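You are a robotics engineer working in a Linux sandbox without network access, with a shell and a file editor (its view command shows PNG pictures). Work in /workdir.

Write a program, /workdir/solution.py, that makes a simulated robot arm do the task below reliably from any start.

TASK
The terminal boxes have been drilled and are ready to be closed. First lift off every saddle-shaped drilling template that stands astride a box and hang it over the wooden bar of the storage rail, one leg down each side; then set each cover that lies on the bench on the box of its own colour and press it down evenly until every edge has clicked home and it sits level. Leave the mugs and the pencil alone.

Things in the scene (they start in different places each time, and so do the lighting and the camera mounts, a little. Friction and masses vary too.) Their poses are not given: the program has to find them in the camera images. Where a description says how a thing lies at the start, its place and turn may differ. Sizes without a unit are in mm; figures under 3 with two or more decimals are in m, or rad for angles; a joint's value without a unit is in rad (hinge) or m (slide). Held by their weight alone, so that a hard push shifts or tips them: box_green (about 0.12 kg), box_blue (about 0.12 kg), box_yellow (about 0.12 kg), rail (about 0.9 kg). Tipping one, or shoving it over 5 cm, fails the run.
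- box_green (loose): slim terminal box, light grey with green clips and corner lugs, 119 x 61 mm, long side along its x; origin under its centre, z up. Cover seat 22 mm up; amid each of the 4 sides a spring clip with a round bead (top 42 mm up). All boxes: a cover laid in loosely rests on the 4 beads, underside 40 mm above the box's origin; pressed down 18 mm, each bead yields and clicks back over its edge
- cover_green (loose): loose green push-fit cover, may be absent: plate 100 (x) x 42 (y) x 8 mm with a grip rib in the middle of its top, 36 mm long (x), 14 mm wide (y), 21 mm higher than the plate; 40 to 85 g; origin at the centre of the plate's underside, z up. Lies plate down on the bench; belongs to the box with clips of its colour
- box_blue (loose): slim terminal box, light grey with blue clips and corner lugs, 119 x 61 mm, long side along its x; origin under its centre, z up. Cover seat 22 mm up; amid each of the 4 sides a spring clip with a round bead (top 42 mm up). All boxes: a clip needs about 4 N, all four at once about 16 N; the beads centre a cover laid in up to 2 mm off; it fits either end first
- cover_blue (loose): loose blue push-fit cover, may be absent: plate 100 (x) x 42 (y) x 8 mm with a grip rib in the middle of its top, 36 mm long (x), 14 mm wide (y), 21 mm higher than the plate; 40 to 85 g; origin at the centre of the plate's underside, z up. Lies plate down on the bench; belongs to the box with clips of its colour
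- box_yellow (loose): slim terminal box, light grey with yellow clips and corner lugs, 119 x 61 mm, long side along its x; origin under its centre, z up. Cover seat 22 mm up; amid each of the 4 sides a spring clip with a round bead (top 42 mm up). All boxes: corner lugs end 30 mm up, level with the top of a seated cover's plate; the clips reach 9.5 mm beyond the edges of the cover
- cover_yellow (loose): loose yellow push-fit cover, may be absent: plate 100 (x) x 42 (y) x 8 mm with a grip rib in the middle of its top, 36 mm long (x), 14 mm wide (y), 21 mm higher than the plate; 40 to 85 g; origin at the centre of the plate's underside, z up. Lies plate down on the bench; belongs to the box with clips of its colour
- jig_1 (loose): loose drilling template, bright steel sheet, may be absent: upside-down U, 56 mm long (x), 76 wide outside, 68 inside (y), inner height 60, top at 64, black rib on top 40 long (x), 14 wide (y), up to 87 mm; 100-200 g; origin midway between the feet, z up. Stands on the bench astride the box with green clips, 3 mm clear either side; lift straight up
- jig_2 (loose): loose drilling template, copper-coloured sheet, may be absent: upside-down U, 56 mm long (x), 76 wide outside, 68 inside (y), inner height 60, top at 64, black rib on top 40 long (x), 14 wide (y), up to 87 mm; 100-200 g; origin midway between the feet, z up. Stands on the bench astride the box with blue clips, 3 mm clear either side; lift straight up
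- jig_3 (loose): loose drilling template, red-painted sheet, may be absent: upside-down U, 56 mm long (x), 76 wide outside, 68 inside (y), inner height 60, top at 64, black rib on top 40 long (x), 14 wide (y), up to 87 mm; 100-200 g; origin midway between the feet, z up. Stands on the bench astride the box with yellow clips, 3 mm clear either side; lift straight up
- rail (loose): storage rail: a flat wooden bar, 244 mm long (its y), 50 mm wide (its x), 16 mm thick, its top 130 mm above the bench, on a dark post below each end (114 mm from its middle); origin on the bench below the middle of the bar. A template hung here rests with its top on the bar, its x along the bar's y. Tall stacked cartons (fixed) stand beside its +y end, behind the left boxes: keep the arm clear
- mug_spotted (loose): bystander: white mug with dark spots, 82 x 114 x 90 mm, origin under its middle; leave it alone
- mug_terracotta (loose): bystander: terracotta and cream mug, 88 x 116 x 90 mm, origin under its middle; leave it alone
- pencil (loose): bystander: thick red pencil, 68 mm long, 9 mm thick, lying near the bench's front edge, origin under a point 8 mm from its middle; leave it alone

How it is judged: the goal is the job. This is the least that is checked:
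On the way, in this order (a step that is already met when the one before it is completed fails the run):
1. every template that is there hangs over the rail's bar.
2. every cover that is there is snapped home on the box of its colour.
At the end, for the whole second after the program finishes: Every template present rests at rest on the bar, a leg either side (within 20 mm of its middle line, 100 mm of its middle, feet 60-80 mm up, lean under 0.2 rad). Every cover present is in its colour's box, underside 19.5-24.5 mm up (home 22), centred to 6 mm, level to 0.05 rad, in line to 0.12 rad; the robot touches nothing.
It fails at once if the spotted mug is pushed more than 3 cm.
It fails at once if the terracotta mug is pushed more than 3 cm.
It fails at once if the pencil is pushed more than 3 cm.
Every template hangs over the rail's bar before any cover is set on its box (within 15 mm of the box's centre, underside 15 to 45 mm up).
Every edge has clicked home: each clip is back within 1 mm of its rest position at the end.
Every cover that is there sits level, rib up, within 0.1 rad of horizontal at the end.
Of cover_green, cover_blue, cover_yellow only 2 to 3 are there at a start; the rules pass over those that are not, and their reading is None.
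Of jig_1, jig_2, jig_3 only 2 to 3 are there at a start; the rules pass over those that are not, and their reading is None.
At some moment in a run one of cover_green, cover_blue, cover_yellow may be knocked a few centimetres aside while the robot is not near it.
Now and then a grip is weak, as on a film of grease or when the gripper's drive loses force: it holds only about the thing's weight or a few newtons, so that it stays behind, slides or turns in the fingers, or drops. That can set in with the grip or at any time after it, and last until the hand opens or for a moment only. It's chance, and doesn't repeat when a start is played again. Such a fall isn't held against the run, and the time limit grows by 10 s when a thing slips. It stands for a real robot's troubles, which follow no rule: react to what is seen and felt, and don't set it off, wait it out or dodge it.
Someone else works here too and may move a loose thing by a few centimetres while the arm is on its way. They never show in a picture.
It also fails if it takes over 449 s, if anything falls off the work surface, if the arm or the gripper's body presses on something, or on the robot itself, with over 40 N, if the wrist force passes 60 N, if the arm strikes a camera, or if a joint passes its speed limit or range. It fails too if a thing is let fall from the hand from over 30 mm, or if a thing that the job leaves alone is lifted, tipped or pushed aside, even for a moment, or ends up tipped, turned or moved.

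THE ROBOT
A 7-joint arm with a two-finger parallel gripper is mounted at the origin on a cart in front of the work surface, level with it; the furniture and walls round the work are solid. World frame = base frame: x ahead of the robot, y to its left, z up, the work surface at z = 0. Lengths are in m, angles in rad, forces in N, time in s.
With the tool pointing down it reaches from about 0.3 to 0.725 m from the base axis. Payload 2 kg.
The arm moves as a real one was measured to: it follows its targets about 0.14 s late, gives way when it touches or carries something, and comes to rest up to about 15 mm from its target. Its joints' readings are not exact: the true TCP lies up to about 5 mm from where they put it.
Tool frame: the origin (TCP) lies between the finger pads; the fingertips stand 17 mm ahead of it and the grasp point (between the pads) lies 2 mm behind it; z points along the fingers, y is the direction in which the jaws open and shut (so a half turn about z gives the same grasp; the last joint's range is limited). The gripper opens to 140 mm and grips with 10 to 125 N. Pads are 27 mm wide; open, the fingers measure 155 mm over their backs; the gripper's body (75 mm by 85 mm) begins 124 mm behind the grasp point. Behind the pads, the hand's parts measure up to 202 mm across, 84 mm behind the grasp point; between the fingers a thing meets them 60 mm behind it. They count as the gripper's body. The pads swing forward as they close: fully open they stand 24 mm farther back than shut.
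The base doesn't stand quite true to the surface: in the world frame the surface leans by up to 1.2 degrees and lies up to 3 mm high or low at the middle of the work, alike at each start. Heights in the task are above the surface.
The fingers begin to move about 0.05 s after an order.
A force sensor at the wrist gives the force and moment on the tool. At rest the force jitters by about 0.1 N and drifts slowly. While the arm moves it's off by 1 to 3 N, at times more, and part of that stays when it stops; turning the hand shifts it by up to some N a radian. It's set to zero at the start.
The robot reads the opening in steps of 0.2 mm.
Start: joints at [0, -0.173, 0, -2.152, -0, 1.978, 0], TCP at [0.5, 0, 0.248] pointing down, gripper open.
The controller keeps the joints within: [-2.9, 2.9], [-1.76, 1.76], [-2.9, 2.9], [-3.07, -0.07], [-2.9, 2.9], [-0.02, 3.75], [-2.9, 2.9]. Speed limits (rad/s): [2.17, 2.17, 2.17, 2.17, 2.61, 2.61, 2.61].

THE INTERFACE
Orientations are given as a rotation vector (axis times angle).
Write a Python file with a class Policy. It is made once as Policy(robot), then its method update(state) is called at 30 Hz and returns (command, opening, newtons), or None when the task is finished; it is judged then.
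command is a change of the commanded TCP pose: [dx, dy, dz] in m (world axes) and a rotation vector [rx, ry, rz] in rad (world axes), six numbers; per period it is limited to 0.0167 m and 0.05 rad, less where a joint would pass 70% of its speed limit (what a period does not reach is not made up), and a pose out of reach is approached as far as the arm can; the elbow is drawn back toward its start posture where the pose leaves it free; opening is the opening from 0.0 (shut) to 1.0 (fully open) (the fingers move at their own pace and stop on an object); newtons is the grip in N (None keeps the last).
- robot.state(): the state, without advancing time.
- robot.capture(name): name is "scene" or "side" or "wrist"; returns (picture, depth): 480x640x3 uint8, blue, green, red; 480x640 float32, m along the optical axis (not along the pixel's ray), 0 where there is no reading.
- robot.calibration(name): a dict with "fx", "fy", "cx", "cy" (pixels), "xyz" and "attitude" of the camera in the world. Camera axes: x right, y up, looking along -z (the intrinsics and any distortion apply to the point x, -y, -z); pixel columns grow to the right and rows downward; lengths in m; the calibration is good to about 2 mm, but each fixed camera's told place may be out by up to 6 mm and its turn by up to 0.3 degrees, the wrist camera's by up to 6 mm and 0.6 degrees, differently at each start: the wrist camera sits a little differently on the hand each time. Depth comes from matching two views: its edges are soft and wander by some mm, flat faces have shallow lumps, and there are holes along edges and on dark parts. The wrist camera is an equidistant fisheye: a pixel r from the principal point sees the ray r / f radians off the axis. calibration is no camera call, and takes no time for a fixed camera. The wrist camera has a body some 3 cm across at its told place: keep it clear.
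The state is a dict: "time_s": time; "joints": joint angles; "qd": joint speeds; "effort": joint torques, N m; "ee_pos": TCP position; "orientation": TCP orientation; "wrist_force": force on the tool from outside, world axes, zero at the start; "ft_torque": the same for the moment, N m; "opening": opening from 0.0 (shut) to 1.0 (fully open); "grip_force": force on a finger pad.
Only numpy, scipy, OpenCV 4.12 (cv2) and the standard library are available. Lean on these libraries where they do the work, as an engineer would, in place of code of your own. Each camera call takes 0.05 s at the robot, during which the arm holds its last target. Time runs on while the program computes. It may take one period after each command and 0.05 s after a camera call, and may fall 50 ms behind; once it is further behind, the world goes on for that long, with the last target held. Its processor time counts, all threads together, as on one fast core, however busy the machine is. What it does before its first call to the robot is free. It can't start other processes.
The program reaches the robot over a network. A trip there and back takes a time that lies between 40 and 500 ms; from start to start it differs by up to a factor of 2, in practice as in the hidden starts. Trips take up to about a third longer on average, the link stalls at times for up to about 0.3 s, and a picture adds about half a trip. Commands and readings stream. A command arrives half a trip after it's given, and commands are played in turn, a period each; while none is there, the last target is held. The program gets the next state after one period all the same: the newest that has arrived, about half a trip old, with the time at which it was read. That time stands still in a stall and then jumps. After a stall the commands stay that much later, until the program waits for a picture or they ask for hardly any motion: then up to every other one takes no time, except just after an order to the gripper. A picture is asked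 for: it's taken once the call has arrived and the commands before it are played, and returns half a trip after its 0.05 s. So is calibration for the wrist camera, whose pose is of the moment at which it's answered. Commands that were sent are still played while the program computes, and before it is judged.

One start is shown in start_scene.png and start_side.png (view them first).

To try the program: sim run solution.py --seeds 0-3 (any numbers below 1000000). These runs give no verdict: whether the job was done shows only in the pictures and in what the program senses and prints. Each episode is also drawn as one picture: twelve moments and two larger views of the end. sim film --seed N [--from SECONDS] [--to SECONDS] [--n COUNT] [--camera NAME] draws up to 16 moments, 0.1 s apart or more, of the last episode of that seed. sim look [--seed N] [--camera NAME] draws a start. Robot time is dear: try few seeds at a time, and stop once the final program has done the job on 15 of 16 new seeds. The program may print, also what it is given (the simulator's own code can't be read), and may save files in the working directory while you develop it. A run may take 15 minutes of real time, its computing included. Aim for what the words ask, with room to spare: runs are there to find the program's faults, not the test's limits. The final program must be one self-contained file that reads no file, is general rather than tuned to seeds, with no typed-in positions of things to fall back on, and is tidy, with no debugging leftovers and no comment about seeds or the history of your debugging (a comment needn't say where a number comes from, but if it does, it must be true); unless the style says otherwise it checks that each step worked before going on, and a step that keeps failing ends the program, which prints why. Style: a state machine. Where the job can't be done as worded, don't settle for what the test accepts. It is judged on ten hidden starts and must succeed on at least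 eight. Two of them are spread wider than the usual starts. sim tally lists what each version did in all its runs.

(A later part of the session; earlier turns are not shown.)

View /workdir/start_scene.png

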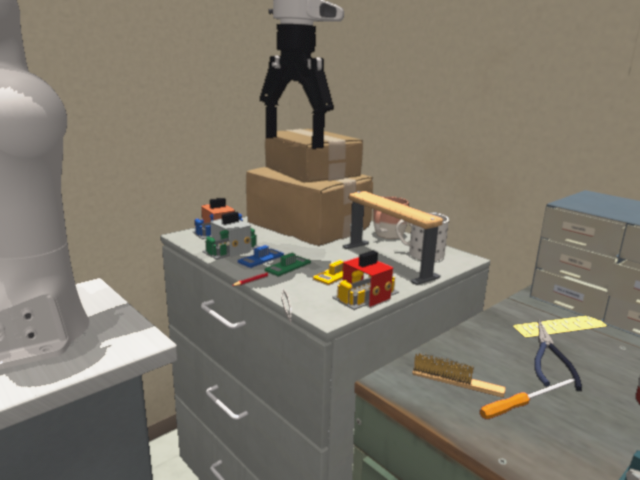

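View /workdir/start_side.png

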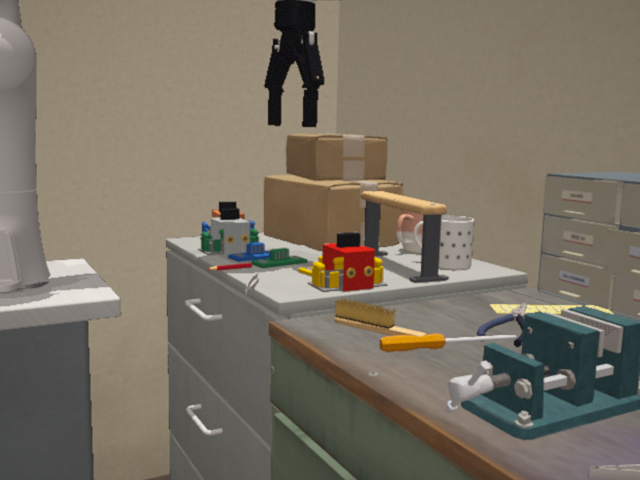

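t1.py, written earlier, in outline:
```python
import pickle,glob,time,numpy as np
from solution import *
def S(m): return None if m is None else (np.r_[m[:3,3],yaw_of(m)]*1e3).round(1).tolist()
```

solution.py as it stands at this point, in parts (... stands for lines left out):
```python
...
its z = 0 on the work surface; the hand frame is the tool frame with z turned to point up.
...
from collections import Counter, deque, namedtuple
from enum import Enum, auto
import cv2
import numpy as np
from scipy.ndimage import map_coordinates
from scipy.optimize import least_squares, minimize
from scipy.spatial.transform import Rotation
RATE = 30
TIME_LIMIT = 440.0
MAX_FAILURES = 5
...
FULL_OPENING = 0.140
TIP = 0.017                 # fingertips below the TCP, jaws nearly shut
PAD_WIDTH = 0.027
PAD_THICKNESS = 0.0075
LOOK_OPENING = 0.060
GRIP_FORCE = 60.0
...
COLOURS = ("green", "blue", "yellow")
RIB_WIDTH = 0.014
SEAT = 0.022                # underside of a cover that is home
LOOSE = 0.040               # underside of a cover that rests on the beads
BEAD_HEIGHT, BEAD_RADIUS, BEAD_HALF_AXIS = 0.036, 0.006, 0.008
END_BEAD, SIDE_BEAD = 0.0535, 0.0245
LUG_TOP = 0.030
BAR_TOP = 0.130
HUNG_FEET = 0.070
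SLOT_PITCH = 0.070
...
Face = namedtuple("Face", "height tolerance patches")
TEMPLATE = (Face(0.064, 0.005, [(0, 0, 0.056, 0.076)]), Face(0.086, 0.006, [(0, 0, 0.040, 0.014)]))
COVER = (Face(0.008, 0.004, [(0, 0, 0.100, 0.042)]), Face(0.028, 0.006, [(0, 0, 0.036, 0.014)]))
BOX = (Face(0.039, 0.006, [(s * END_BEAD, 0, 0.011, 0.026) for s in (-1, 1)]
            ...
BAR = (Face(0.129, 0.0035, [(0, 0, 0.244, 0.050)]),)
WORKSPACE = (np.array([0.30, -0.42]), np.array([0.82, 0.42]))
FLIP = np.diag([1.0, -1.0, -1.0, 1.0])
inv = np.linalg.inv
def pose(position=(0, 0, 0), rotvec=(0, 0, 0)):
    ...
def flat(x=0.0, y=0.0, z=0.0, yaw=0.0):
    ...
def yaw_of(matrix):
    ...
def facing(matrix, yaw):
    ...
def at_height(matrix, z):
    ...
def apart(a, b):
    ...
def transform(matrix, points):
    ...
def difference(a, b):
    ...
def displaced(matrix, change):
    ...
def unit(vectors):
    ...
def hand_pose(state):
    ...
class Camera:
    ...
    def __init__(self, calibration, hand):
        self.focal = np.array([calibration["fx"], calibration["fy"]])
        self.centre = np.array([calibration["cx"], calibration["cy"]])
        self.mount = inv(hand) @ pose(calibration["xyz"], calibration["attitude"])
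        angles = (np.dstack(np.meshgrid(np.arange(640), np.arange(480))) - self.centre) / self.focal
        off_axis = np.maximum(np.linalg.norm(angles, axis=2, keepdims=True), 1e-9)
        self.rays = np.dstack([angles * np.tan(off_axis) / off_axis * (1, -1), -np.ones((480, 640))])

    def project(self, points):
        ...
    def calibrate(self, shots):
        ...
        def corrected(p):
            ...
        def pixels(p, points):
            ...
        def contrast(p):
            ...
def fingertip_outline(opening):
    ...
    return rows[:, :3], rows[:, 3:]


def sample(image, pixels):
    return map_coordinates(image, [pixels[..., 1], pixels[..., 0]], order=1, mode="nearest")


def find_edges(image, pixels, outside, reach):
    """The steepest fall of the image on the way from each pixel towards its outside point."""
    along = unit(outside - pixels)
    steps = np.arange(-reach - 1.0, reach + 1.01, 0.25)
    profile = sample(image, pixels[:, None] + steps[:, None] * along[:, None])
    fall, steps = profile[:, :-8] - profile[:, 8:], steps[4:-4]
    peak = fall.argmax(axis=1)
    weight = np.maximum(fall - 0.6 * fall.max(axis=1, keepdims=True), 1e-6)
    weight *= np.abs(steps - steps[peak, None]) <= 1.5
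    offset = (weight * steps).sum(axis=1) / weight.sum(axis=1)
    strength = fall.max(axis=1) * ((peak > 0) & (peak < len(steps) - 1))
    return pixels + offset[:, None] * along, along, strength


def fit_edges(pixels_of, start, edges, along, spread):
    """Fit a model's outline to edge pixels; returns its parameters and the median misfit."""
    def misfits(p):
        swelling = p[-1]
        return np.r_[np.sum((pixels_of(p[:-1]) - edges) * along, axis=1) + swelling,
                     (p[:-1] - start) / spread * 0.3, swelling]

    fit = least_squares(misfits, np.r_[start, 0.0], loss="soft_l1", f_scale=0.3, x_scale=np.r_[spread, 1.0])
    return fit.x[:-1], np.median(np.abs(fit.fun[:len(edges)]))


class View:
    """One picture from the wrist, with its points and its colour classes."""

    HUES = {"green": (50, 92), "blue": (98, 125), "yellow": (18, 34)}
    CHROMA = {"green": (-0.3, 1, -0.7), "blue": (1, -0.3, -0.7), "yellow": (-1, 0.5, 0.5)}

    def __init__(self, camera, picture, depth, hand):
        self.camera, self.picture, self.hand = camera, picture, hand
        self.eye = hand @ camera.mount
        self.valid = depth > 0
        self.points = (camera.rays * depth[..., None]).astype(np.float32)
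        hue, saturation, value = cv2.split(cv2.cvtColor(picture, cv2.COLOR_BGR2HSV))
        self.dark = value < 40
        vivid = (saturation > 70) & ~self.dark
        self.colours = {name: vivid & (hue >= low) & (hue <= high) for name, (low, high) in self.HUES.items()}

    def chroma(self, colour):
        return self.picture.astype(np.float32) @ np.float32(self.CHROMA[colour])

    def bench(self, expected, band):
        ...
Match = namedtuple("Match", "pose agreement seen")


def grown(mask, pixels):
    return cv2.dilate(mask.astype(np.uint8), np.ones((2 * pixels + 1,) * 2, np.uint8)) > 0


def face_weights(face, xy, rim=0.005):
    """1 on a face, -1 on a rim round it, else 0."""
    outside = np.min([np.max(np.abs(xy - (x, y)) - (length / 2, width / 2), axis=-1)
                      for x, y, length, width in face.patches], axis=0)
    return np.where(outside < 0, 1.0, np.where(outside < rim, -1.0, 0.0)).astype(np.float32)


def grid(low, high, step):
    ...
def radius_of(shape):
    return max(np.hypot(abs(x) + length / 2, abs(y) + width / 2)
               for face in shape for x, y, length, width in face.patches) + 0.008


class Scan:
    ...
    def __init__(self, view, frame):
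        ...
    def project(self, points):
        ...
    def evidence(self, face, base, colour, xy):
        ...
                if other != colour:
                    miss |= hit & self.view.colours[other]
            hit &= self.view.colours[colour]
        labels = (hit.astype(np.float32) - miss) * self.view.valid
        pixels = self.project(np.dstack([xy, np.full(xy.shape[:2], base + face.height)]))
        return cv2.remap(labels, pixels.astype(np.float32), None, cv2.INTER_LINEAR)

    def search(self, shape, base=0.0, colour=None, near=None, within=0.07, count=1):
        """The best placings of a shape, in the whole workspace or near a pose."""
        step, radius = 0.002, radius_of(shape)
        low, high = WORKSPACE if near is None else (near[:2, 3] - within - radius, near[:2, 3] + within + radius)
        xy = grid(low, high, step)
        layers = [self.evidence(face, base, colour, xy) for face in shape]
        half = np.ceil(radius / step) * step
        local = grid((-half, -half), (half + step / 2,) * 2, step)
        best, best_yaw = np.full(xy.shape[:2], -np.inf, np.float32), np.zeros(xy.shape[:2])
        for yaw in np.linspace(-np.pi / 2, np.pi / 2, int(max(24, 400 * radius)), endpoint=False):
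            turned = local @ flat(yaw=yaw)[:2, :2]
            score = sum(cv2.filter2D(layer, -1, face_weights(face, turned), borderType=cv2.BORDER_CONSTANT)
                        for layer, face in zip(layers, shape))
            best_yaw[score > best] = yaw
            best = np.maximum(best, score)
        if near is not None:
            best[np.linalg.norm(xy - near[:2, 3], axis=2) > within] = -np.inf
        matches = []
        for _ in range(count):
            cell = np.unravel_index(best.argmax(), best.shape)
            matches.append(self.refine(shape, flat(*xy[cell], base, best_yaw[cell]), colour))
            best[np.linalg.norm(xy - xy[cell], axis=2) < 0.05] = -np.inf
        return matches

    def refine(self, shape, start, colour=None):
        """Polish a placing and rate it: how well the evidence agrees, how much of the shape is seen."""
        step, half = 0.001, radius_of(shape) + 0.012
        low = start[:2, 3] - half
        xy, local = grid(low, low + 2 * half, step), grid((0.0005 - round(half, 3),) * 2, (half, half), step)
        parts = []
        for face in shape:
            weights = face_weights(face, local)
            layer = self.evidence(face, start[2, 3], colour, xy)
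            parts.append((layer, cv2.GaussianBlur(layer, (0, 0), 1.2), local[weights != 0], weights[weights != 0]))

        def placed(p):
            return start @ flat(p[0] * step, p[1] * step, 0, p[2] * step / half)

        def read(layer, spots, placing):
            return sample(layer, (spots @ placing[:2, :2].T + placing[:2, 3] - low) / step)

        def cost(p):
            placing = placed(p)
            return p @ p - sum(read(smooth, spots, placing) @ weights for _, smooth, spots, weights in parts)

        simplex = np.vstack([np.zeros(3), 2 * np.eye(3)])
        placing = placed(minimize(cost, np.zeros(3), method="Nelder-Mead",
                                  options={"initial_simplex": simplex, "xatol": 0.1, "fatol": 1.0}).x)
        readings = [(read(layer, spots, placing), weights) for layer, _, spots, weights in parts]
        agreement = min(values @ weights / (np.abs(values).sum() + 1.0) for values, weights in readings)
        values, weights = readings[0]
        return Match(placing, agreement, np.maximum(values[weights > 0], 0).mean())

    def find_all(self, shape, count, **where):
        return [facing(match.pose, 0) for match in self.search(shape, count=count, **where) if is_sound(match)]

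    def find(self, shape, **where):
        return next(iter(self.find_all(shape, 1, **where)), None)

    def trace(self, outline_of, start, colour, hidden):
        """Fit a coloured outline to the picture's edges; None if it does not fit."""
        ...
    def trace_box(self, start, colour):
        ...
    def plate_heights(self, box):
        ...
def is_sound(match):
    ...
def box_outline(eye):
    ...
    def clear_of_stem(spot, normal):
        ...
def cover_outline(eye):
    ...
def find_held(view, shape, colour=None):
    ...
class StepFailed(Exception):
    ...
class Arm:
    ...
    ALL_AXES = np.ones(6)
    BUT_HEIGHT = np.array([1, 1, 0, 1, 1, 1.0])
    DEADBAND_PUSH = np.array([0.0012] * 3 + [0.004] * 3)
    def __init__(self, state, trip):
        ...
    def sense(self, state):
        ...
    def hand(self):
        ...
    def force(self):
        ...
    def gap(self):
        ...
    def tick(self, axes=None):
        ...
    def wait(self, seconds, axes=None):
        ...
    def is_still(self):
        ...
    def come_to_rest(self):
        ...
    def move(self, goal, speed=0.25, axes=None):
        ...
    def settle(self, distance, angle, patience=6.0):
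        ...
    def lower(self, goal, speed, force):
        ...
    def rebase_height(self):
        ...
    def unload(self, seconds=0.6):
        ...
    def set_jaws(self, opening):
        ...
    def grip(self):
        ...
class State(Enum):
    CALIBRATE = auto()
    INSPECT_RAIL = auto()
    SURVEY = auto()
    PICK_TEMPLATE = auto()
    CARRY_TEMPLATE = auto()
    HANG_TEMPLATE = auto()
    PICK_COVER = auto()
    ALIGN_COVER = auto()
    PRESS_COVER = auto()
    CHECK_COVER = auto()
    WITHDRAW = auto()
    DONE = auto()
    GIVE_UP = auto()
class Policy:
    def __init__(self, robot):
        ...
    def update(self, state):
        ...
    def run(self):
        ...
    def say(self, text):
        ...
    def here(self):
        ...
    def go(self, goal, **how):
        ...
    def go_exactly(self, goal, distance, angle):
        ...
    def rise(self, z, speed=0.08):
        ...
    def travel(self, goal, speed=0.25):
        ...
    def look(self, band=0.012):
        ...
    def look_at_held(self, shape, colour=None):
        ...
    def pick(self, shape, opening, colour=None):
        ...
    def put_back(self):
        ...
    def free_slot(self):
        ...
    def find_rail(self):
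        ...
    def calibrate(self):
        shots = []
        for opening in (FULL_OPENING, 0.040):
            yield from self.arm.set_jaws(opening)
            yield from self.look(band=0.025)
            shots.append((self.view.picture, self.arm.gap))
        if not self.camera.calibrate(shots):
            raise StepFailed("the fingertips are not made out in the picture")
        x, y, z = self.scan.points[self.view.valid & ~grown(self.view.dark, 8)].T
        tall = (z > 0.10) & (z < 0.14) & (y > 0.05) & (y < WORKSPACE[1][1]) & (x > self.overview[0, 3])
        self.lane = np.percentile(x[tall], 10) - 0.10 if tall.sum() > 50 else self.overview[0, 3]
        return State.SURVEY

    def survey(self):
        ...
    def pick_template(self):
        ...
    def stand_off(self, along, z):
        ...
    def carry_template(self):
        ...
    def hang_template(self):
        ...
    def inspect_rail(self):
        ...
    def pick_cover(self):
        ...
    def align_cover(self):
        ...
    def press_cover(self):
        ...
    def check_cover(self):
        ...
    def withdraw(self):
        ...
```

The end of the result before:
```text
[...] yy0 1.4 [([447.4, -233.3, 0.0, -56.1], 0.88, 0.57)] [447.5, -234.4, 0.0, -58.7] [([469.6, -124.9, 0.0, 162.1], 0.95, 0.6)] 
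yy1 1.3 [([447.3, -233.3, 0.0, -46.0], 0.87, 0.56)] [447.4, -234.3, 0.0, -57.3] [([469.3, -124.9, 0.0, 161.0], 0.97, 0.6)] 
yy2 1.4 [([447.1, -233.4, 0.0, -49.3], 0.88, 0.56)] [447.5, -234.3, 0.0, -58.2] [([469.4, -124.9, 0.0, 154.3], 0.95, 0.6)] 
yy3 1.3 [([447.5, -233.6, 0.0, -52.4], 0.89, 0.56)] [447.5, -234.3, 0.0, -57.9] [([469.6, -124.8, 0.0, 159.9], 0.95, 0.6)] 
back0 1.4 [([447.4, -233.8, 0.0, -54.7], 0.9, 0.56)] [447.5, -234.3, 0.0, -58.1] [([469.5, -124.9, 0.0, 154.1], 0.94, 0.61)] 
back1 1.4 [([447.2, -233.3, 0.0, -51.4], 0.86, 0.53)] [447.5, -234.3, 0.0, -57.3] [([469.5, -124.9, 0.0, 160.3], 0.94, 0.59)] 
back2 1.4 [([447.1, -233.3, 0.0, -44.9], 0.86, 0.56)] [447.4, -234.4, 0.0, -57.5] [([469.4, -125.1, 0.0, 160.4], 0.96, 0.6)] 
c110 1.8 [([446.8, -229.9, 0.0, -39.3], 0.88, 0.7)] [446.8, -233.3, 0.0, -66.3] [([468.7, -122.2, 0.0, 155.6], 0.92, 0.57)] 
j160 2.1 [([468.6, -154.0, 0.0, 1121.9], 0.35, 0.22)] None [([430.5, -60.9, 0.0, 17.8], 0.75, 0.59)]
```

```bash
cd /workdir; cat > t2.py <<'E'
from t1 import *
for f in sorted(glob.glob('data/p_*'))+['data/q_1093.pkl']:
    D,_=pickle.load(open(f,'rb'));im,d,cal,st=D[0,'wrist']
    cam=Camera(cal,hand_pose(st));cam.calibrate([(im,.14)])
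    v=View(cam,im,d,hand_pose(st));b=v.bench(np.eye(4),.025);s=Scan(v,b);hsv=cv2.cvtColor(im,cv2.COLOR_BGR2HSV)
    for c in COLOURS:
        m=s.search(COVER,colour=c)[0]
        if m.seen<.1: continue
        p=transform(inv(m.pose),s.points);k=v.valid&(abs(p[...,0])<.026)&(abs(p[...,1])<.018)
        print(c,np.percentile(hsv[k],[3,50,97],axis=0).T.tolist())
    k=v.valid&(abs(s.height)<.002)&(abs(s.points[...,1])<.28)&(s.points[...,0]>.38);print('   bench',np.percentile(hsv[k],[3,50,97],axis=0).T.tolist(),'fingers',np.percentile(hsv[300:330,120:140,2],[50,99]))
E
python3 t2.py
```

```text
green [[0.0, 105.0, 150.0], [0.0, 24.0, 113.0], [17.0, 22.0, 196.0]]
yellow [[0.0, 21.0, 150.0], [3.200000000000003, 168.0, 174.0], [18.0, 156.0, 163.0]]
   bench [[33.0, 37.0, 43.0], [11.0, 14.0, 18.0], [107.0, 219.0, 223.0]] fingers [ 22. 219.]
green [[71.0, 71.0, 73.0], [75.88, 107.0, 120.0], [79.0, 167.0, 176.0]]
blue [[16.0, 109.0, 135.0], [12.0, 163.0, 171.23000000000002], [17.0, 102.0, 190.23000000000002]]
yellow [[19.0, 114.0, 150.0], [12.0, 40.0, 174.0], [16.0, 20.0, 251.0]]
   bench [[41.0, 47.0, 60.0], [7.0, 12.0, 14.0], [104.0, 190.0, 197.0]] fingers [ 22. 103.]
blue [[0.0, 107.0, 165.0], [0.0, 34.0, 143.0], [9.0, 16.0, 238.0]]
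yellow [[20.0, 30.0, 30.0], [115.0, 124.0, 168.0], [139.39, 253.0, 254.0]]
   bench [[26.0, 28.0, 30.0], [14.0, 17.0, 25.0], [129.0, 230.0, 240.0]] fingers [15.   42.07]
green [[0.0, 90.0, 160.0], [0.0, 59.0, 128.0], [6.0, 12.0, 179.0]]
blue [[108.0, 109.0, 109.0], [126.0, 165.0, 173.0], [86.0, 144.0, 225.26]]
   bench [[43.0, 47.0, 53.0], [9.0, 12.0, 14.0], [127.0, 195.0, 202.0]] fingers [ 13. 198.]
green [[30.0, 70.0, 120.0], [14.0, 109.0, 120.0], [15.0, 120.0, 182.0]]
blue [[0.0, 108.0, 150.0], [13.0, 136.0, 150.0], [16.0, 161.0, 240.0]]
yellow [[15.0, 21.0, 22.0], [70.53999999999999, 161.0, 168.0], [26.0, 230.0, 234.0]]
   bench [[28.0, 33.0, 38.0], [9.0, 14.0, 17.0], [129.0, 204.0, 227.0]] fingers [ 23. 223.]
blue [[0.0, 109.0, 150.0], [12.0, 153.0, 169.0], [8.189999999999998, 94.0, 209.0]]
yellow [[0.0, 75.0, 165.0], [0.0, 48.0, 177.0], [8.0, 13.0, 179.0]]
   bench [[30.0, 36.0, 41.0], [9.0, 13.0, 15.0], [84.0, 198.0, 213.0]] fingers [ 13. 211.]
green [[0.0, 23.0, 160.0], [19.459999999999994, 55.0, 74.0], [20.0, 41.0, 102.0]]
blue [[108.0, 108.0, 111.0], [49.47, 144.0, 151.0], [84.47, 198.0, 205.0]]
yellow [[0.0, 30.0, 150.0], [10.0, 48.0, 161.0], [14.0, 20.0, 254.0]]
   bench [[21.0, 24.0, 26.0], [26.0, 29.0, 35.0], [121.0, 208.0, 214.0]] fingers [ 17. 211.]
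```

```bash
cd /workdir; sed -i 's/&(abs(p\[...,1\])<.018)/\&(abs(p[...,1])<.018)\&(p[...,2]<.033)\&(p[...,2]>.005)/; s/\[3,50,97\],axis=0).T.tolist()/[3,20,50,97],axis=0).T.round().tolist()/g' t2.py; python3 t2.py | grep -v bench
```

```text
green [[69.0, 70.0, 70.0, 71.0], [61.0, 100.0, 105.0, 123.0], [78.0, 94.0, 179.0, 208.0]]
yellow [[20.0, 21.0, 21.0, 21.0], [148.0, 167.0, 170.0, 174.0], [139.0, 155.0, 159.0, 163.0]]
green [[71.0, 71.0, 71.0, 73.0], [76.0, 104.0, 107.0, 120.0], [79.0, 139.0, 167.0, 176.0]]
blue [[108.0, 108.0, 109.0, 109.0], [110.0, 162.0, 166.0, 172.0], [86.0, 100.0, 103.0, 194.0]]
yellow [[21.0, 21.0, 21.0, 26.0], [147.0, 154.0, 169.0, 176.0], [131.0, 150.0, 154.0, 252.0]]
blue [[104.0, 106.0, 108.0, 109.0], [117.0, 125.0, 138.0, 156.0], [117.0, 146.0, 165.0, 250.0]]
yellow [[20.0, 27.0, 30.0, 30.0], [115.0, 119.0, 124.0, 168.0], [139.0, 248.0, 253.0, 254.0]]
green [[71.0, 71.0, 71.0, 72.0], [93.0, 105.0, 108.0, 129.0], [91.0, 109.0, 168.0, 182.0]]
blue [[108.0, 108.0, 109.0, 109.0], [126.0, 155.0, 165.0, 173.0], [86.0, 132.0, 144.0, 225.0]]
green [[67.0, 69.0, 70.0, 71.0], [49.0, 106.0, 111.0, 120.0], [65.0, 114.0, 123.0, 183.0]]
blue [[107.0, 108.0, 108.0, 110.0], [113.0, 137.0, 139.0, 151.0], [139.0, 163.0, 225.0, 240.0]]
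yellow [[20.0, 20.0, 21.0, 22.0], [145.0, 159.0, 161.0, 168.0], [148.0, 214.0, 230.0, 234.0]]
blue [[108.0, 109.0, 109.0, 109.0], [113.0, 156.0, 159.0, 170.0], [71.0, 108.0, 179.0, 210.0]]
yellow [[20.0, 20.0, 21.0, 21.0], [156.0, 169.0, 173.0, 180.0], [110.0, 124.0, 128.0, 182.0]]
green [[54.0, 58.0, 60.0, 64.0], [51.0, 64.0, 67.0, 75.0], [89.0, 96.0, 99.0, 102.0]]
blue [[108.0, 108.0, 108.0, 111.0], [61.0, 134.0, 144.0, 151.0], [85.0, 138.0, 198.0, 205.0]]
yellow [[19.0, 23.0, 26.0, 27.0], [140.0, 145.0, 148.0, 163.0], [166.0, 246.0, 254.0, 254.0]]
```

```bash
cd /workdir; python3 - <<'E'
s=open('solution.py').read()
def rep(a,b):
    global s
    assert s.count(a)==1,a
    s=s.replace(a,b)
rep('''        self.mount = inv(hand) @ pose(calibration["xyz"], calibration["attitude"])
''','''        self.mount = inv(hand) @ pose(calibration["xyz"], calibration["attitude"])
        self.white_balance = np.ones(3)
''')
rep('''    HUES = {"green": (50, 92), "blue": (98, 125), "yellow": (18, 34)}
''','''    CLASSES = {"green": (50, 95, 45), "blue": (100, 125, 80), "yellow": (16, 35, 70)}   # hues, least saturation
''')
rep('''        hue, saturation, value = cv2.split(cv2.cvtColor(picture, cv2.COLOR_BGR2HSV))
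        self.dark = value < 40
        vivid = (saturation > 70) & ~self.dark
        self.colours = {name: vivid & (hue >= low) & (hue <= high) for name, (low, high) in self.HUES.items()}
''','''        self.balanced = cv2.transform(picture, np.diag(camera.white_balance))
        hue, saturation, value = cv2.split(cv2.cvtColor(self.balanced, cv2.COLOR_BGR2HSV))
        self.dark = value < 35
        self.colours = {name: (hue >= low) & (hue <= high) & (saturation > least) & ~self.dark
                        for name, (low, high, least) in self.CLASSES.items()}
''')
rep("return self.picture.astype(np.float32) @","return self.balanced.astype(np.float32) @")
rep('''        x, y, z = self.scan.points[self.view.valid & ~grown''','''        white = np.median(self.view.picture[self.view.valid & (np.abs(self.scan.height) < 0.002)], axis=0)
        self.camera.white_balance = white.min() / white
        x, y, z = self.scan.points[self.view.valid & ~grown''')
a=s.index('    def search(self');b=s.index('    def find_all')
s=s[:a]+'''    def search(self, shape, base=0.0, colour=None, near=None, within=0.07, count=1):
        """The best placings of a shape, in the whole workspace or near a pose."""
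        step, radius = 0.002, radius_of(shape)
        low, high = WORKSPACE if near is None else (near[:2, 3] - within - radius, near[:2, 3] + within + radius)
        xy = grid(low, high, step)
        layers = [self.evidence(face, base, colour, xy) for face in shape]
        layers = [np.maximum(layer, 0.5 * layer) for layer in layers]
        half = np.ceil(radius / step) * step
        local = grid((-half, -half), (half + step / 2,) * 2, step)
        best, best_yaw = np.full(xy.shape[:2], -np.inf, np.float32), np.zeros(xy.shape[:2])
        for yaw in np.linspace(-np.pi / 2, np.pi / 2, int(max(24, 400 * radius)), endpoint=False):
            turned = local @ flat(yaw=yaw)[:2, :2]
            score = sum(cv2.filter2D(layer, -1, np.float32(outside(face, turned) < 0), borderType=cv2.BORDER_CONSTANT)
                        for layer, face in zip(layers, shape))
            best_yaw[score > best] = yaw
            best = np.maximum(best, score)
        if near is not None:
            best[np.linalg.norm(xy - near[:2, 3], axis=2) > within] = -np.inf
        matches = []
        for _ in range(count):
            cell = np.unravel_index(best.argmax(), best.shape)
            matches.append(self.refine(shape, flat(*xy[cell], base, best_yaw[cell]), colour))
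            best[np.linalg.norm(xy - xy[cell], axis=2) < 0.05] = -np.inf
        return matches

    def refine(self, shape, start, colour=None):
        """Polish a placing and rate it: how well the evidence agrees, how much of the shape is seen."""
        step, half = 0.001, round(radius_of(shape) + 0.015, 3)
        low = start[:2, 3] - half
        xy, local = grid(low, low + 2 * half, step), grid((step / 2 - half,) * 2, (half, half), step)
        layers = [self.evidence(face, start[2, 3], colour, xy) for face in shape]
        smooth = [cv2.GaussianBlur(layer, (0, 0), 1.2) for layer in layers]
        distances = [outside(face, local) for face in shape]
        faces = [local[distance < 0] for distance in distances]
        rims = [local[(distance > 0.002) & (distance < 0.007)] for distance in distances]

        def placed(p):
            return start @ flat(p[0] * step, p[1] * step, 0, p[2] * step / half)

        def read(layer, spots, placing):
            return sample(layer, (spots @ placing[:2, :2].T + placing[:2, 3] - low) / step)

        def cost(p):
            placing = placed(p)
            return 0.3 * p @ p - sum(read(layer, spots, placing).sum() for layer, spots in zip(smooth, faces))

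        simplex = np.vstack([np.zeros(3), 2 * np.eye(3)])
        placing = placed(minimize(cost, np.zeros(3), method="Nelder-Mead",
                                  options={"initial_simplex": simplex, "xatol": 0.1, "fatol": 1.0}).x)
        ratings = []
        for layer, face, rim in zip(layers, faces, rims):
            values, spill = read(layer, face, placing), np.maximum(read(layer, rim, placing), 0).sum()
            ratings.append(((values.sum() - spill) / (np.abs(values).sum() + spill + 1), np.maximum(values, 0).mean()))
        return Match(placing, min(agreement for agreement, _ in ratings), ratings[0][1])

'''+s[b:]
a=s.index('def face_weights');b=s.index('def grid')
s=s[:a]+'''def outside(face, xy):
    """How far points lie outside a face; negative on it."""
    return np.min([np.max(np.abs(xy - (x, y)) - (length / 2, width / 2), axis=-1)
                   for x, y, length, width in face.patches], axis=0)


'''+s[b:]
rep("def find_edges(image, pixels, outside, reach)","def find_edges(image, pixels, outward, reach)")
rep("its outside point","its outward point");rep("unit(outside - pixels)","unit(outward - pixels)")
rep("for face in shape for x, y, length, width in face.patches) + 0.008","for face in shape for x, y, length, width in face.patches)")
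open('solution.py','w').write(s)
E
cat > devtail.py <<'E'


import pickle, os, time
_P = Policy
class Policy(_P):
    def __init__(s, robot):
        s.L=[]; s.V=[]; s.T=[]; s.tag=None
        super().__init__(robot)
    def say(s,t):
        s.T.append((s.arm.state['time_s'],t)); super().say(t)
    def look(s,*a,**k):
        yield from super().look(*a,**k)
        v=s.view; d=(-v.points[...,2]*1e4).clip(0,65000).astype(np.uint16)
        s.V.append(dict(t=s.arm.state['time_s'],im=v.picture,d=d,hand=v.hand,bench=s.bench,mount=s.camera.mount,wb=s.camera.white_balance,last=s.T[-1][1],colour=s.colour,thing=s.thing,held=s.held,rail=s.rail,boxes=dict(s.boxes)))
    def dump(s):
        h=int(s.V[0]['im'].astype(np.int64).sum()%1000000)
        pickle.dump((s.L,s.V,s.T),open('data/r_%d.pkl'%h,'wb')); print('LOG data/r_%d.pkl'%h)
    def update(s,st):
        try: r=super().update(st)
        except Exception:
            s.dump(); raise
        s.L.append((st,s.arm.wanted,s.arm.bias.copy(),s.arm.opening))
        if r is None or (LIMIT and st['time_s']>LIMIT): s.dump(); return None
        return r
E
cat > dev.sh <<'E'
#!/bin/bash
# dev.sh seeds [time limit]
(cat solution.py; echo "LIMIT=${2:-0}"; cat devtail.py) > dev.py; sim run dev.py --seeds $1
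E
chmod +x dev.sh; python3 t1.py | head -64 | cut -c1-260
```

```text
data/p_2209963.pkl True [ 1.1   0.06 -1.6   0.    0.   -2.79] 0.1335833999999999
 bench at [500.    -0.     3.04] 0.013849700000000187
 T [([471.4, 137.4, 0.0, 48.3], 0.78, 0.63), ([450.0, 243.7, 0.0, -110.2], 0.79, 0.58), ([484.6, -196.4, 0.0, 26.2], 0.78, 0.6), ([458.1, 196.6, 0.0, 350.9], -1.0, 0.47)]
 R [([657.3, -145.9, 0.0, 1520.8], 0.89, 0.53), ([660.9, -62.0, 0.0, 1531.6], 0.5, 0.53)]
  green [([491.7, -75.9, 0.0, 141.2], 0.85, 0.55), ([443.3, 263.8, 0.0, 1189.9], 0.0, 0.01)] 
        [([449.1, 246.0, 0.0, -82.4], 0.67, 0.35), ([812.0, -222.0, 0.0, 1309.0], 0.0, 0.0)]
  blue [([484.9, 152.4, 0.0, -522.4], 0.0, 0.0), ([692.0, 320.0, 0.0, 1178.1], 0.0, 0.0)] 
        [([471.2, 138.2, 0.0, 30.8], 0.42, 0.3), ([798.0, -172.0, 0.0, 261.8], 0.0, 0.0)]
  yellow [([458.8, 43.1, 0.0, -123.9], 0.74, 0.62), ([598.9, 215.1, 0.0, -1468.9], 0.0, 0.02)] 
        [([484.0, -195.9, 0.0, 44.4], 0.52, 0.31), ([604.1, 191.2, 0.0, -1272.6], 0.3, 0.13)]
1.934777589
data/p_2209977.pkl True [-2.43 -1.23 -1.23  0.   -0.   -5.46] 0.13151937000000036
 bench at [500.    0.    6.3] 0.009454999999999991
 T [([436.2, 166.7, 0.0, 65.6], 0.76, 0.62), ([488.9, -188.2, 0.0, -93.3], 0.75, 0.61), ([438.7, 260.8, 0.0, 27.3], 0.72, 0.54), ([612.9, 62.5, 0.0, 149.1], -0.82, 0.1)]
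 R [([621.7, -143.8, 0.0, 1500.9], 0.84, 0.48), ([625.6, -84.1, 0.0, 1493.9], 0.49, 0.47)]
  green [([441.2, 73.1, 0.0, -44.4], 0.78, 0.58), ([441.7, 73.5, 0.0, -22.3], 0.77, 0.54)] 
        [([485.5, -189.9, 0.0, -129.9], 0.28, 0.27), ([589.8, -187.1, 0.0, 145.6], 0.04, 0.15)]
  blue [([527.3, -94.4, 0.0, -73.4], 0.84, 0.57), ([448.6, 244.2, 0.0, 521.2], -0.16, 0.02)] 
        [([438.3, 260.9, 0.0, 27.7], 0.27, 0.25), ([794.0, 82.0, 0.0, 392.7], 0.0, 0.0)]
  yellow [([499.8, -32.9, 0.0, -137.0], 0.72, 0.62), ([500.3, -32.5, 0.0, -110.0], 0.74, 0.58)] 
        [([436.3, 169.0, 0.0, 28.1], 0.69, 0.36), ([601.1, 234.6, 0.0, 1314.2], 0.17, 0.14)]
1.9097680489999997
data/p_2210047.pkl True [ 5.22 -2.12  3.26  0.    0.    5.05] 0.1297868099999997
 bench at [500.     0.    -0.58] 0.010808909999999727
 T [([479.5, 138.1, 0.0, -32.8], 0.88, 0.69), ([438.5, 234.1, 0.0, 28.5], 0.85, 0.61), ([488.5, -192.5, 0.0, -46.1], 0.83, 0.61), ([455.2, 191.0, 0.0, 495.9], -1.0, 0.49)]
 R [([669.9, -143.1, 0.0, 1463.0], 0.94, 0.35), ([679.1, -68.0, 0.0, 1444.1], 0.67, 0.32)]
  green [([458.3, 219.9, 0.0, -938.6], -0.39, 0.01), ([476.8, 164.6, 0.0, -1436.3], -0.04, 0.01)] 
        [([438.4, 234.9, 0.0, 31.3], 0.58, 0.32), ([483.1, 176.5, 0.0, 1466.9], -0.43, 0.08)]
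  blue [([479.2, 45.5, 0.0, 76.3], 0.85, 0.59), ([508.2, -214.4, 0.0, 1174.3], 0.0, 0.0)] 
        [([489.0, -193.6, 0.0, -35.9], 0.57, 0.3), ([596.0, -200.2, 0.0, -97.5], 0.14, 0.15)]
  yellow [([437.6, -60.9, 0.0, -12.4], 0.77, 0.61), ([437.8, -60.5, 0.0, -0.2], 0.76, 0.59)] 
        [([481.4, 139.6, 0.0, -52.8], 0.69, 0.34), ([588.6, 143.2, 0.0, 137.7], 0.2, 0.18)]
1.8656570300000004
data/p_2210051.pkl True [ 0.32 -1.63 -3.98 -0.   -0.   -4.35] 0.1231368100000001
 bench at [500.    -0.    -0.06] 0.008306349999999796
 T [([430.5, 134.4, 0.0, -5.2], 0.83, 0.65), ([506.5, -204.2, 0.0, -36.0], 0.83, 0.61), ([435.4, 239.1, 0.0, -45.8], 0.8, 0.58), ([433.4, 192.6, 0.0, -28.9], -1.0, 0.51)]
 R [([653.4, -144.2, 0.0, -1445.0], 0.9, 0.57), ([644.2, -71.9, 0.0, -1436.4], 0.54, 0.56)]
  green [([479.2, 3.3, 0.0, 189.2], 0.74, 0.61), ([444.7, 253.0, 0.0, -1195.4], 0.0, 0.01)] 
        [([438.2, 239.2, 0.0, -30.6], 0.72, 0.34), ([624.5, 74.1, 0.0, -1570.8], 0.0, 0.0)]
  blue [([455.4, -55.6, 0.0, 181.7], 0.83, 0.61), ([455.4, -56.2, 0.0, 142.6], 0.78, 0.58)] 
        [([506.4, -204.0, 0.0, -46.4], 0.71, 0.33), ([613.6, -211.3, 0.0, -93.9], 0.48, 0.15)]
  yellow [([613.9, 82.3, 0.0, -1478.5], 0.0, 0.02), ([600.5, 212.0, 0.0, -1453.5], 0.0, 0.02)] 
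        [([431.4, 135.2, 0.0, -20.8], 0.53, 0.31), ([604.8, 234.6, 0.0, 1302.5], 0.14, 0.13)]
1.8702623990000005
data/p_2210055.pkl True [ 2.04  0.28  5.45  0.    0.   -7.78] 0.13037016
 bench at [500.    -0.     2.96] 0.009930240000000978
 T [([468.7, 145.0, 0.0, 53.0], 0.8, 0.63), ([506.5, -199.5, 0.0, -0.0], 0.77, 0.62), ([485.4, 269.2, 0.0, 108.4], 0.75, 0.55), ([613.2, 81.8, 0.0, 166.8], -0.99, 0.08)]
 R [([653.1, -139.2, 0.0, -1459.2], 0.89, 0.53), ([644.1, -60.1, 0.0, -1453.7], 0.54, 0.49)]
  green [([484.5, -110.6, 0.0, 204.1], 0.64, 0.61), ([501.2, 290.1, 0.0, -504.2], -0.04, 0.0)] 
        [([485.1, 270.4, 0.0, 94.5], 0.47, 0.3), ([591.5, 268.1, 0.0, -131.7], 0.51, 0.18)]
  blue [([455.3, 34.1, 0.0, 41.6], 0.71, 0.6), ([455.5, 33.9, 0.0, 34.4], 0.71, 0.59)] 
        [([470.7, 145.5, 0.0, 96.8], 0.5, 0.3), ([577.4, 152.6, 0.0, 21.9], -0.09, 0.18)]
  yellow [([454.6, -28.4, 0.0, 29.4], 0.68, 0.63), ([454.5, -28.5, 0.0, 20.6], 0.67, 0.6)] 
        [([505.4, -201.2, 0.0, 90.8], 0.53, 0.28), ([647.6, 54.3, 0.0, 259.3], 0.46, 0.1)]
2.043418730000001
data/p_2210073.pkl True [ 0.35  1.54 -0.82  0.   -0.   -6.23] 0.14139598000000042
 bench at [499.99  -0.01  -0.91] 0.011252470000000514
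 T [([445.8, 126.8, 0.0, 94.4], 0.82, 0.66), ([476.3, 281.5, 0.0, -11.7], 0.77, 0.55), ([619.2, 55.9, 0.0, 150.9], -0.99, 0.08), ([612.8, 100.8, 0.0, 135.8], -0.99, 0.05)]
 R [([682.6, -131.5, 0.0, -1570.1], 0.93, 0.56), ([683.5, -56.0, 0.0, -1570.7], 0.68, 0.55)]
  green [([501.2, 302.3, 0.0, -1418.9], -0.94, 0.01), ([706.0, 54.8, 0.0, -517.6], 0.0, 0.0)] 
        [([474.8, 282.3, 0.0, -37.5], 0.19, 0.24), ([581.4, 274.9, 0.0, -32.2], -0.37, 0.13)]
  blue [([534.3, -74.0, 0.0, -87.0], 0.79, 0.6), ([696.0, 52.0, 0.0, -130.9], 0.0, 0.0)] 
        [([447.2, 129.0, 0.0, 96.2], 0.63, 0.33), ([796.0, -264.0, 0.0, 0.0], 0.0, 0.0)]
  yellow [([466.0, 30.5, 0.0, 20.5], 0.82, 0.64), ([466.5, 30.5, 0.0, 0.3], 0.81, 0.59)] 
Exception ignored on flushing sys.stdout:
BrokenPipeError: [Errno 32] Broken pipe
```

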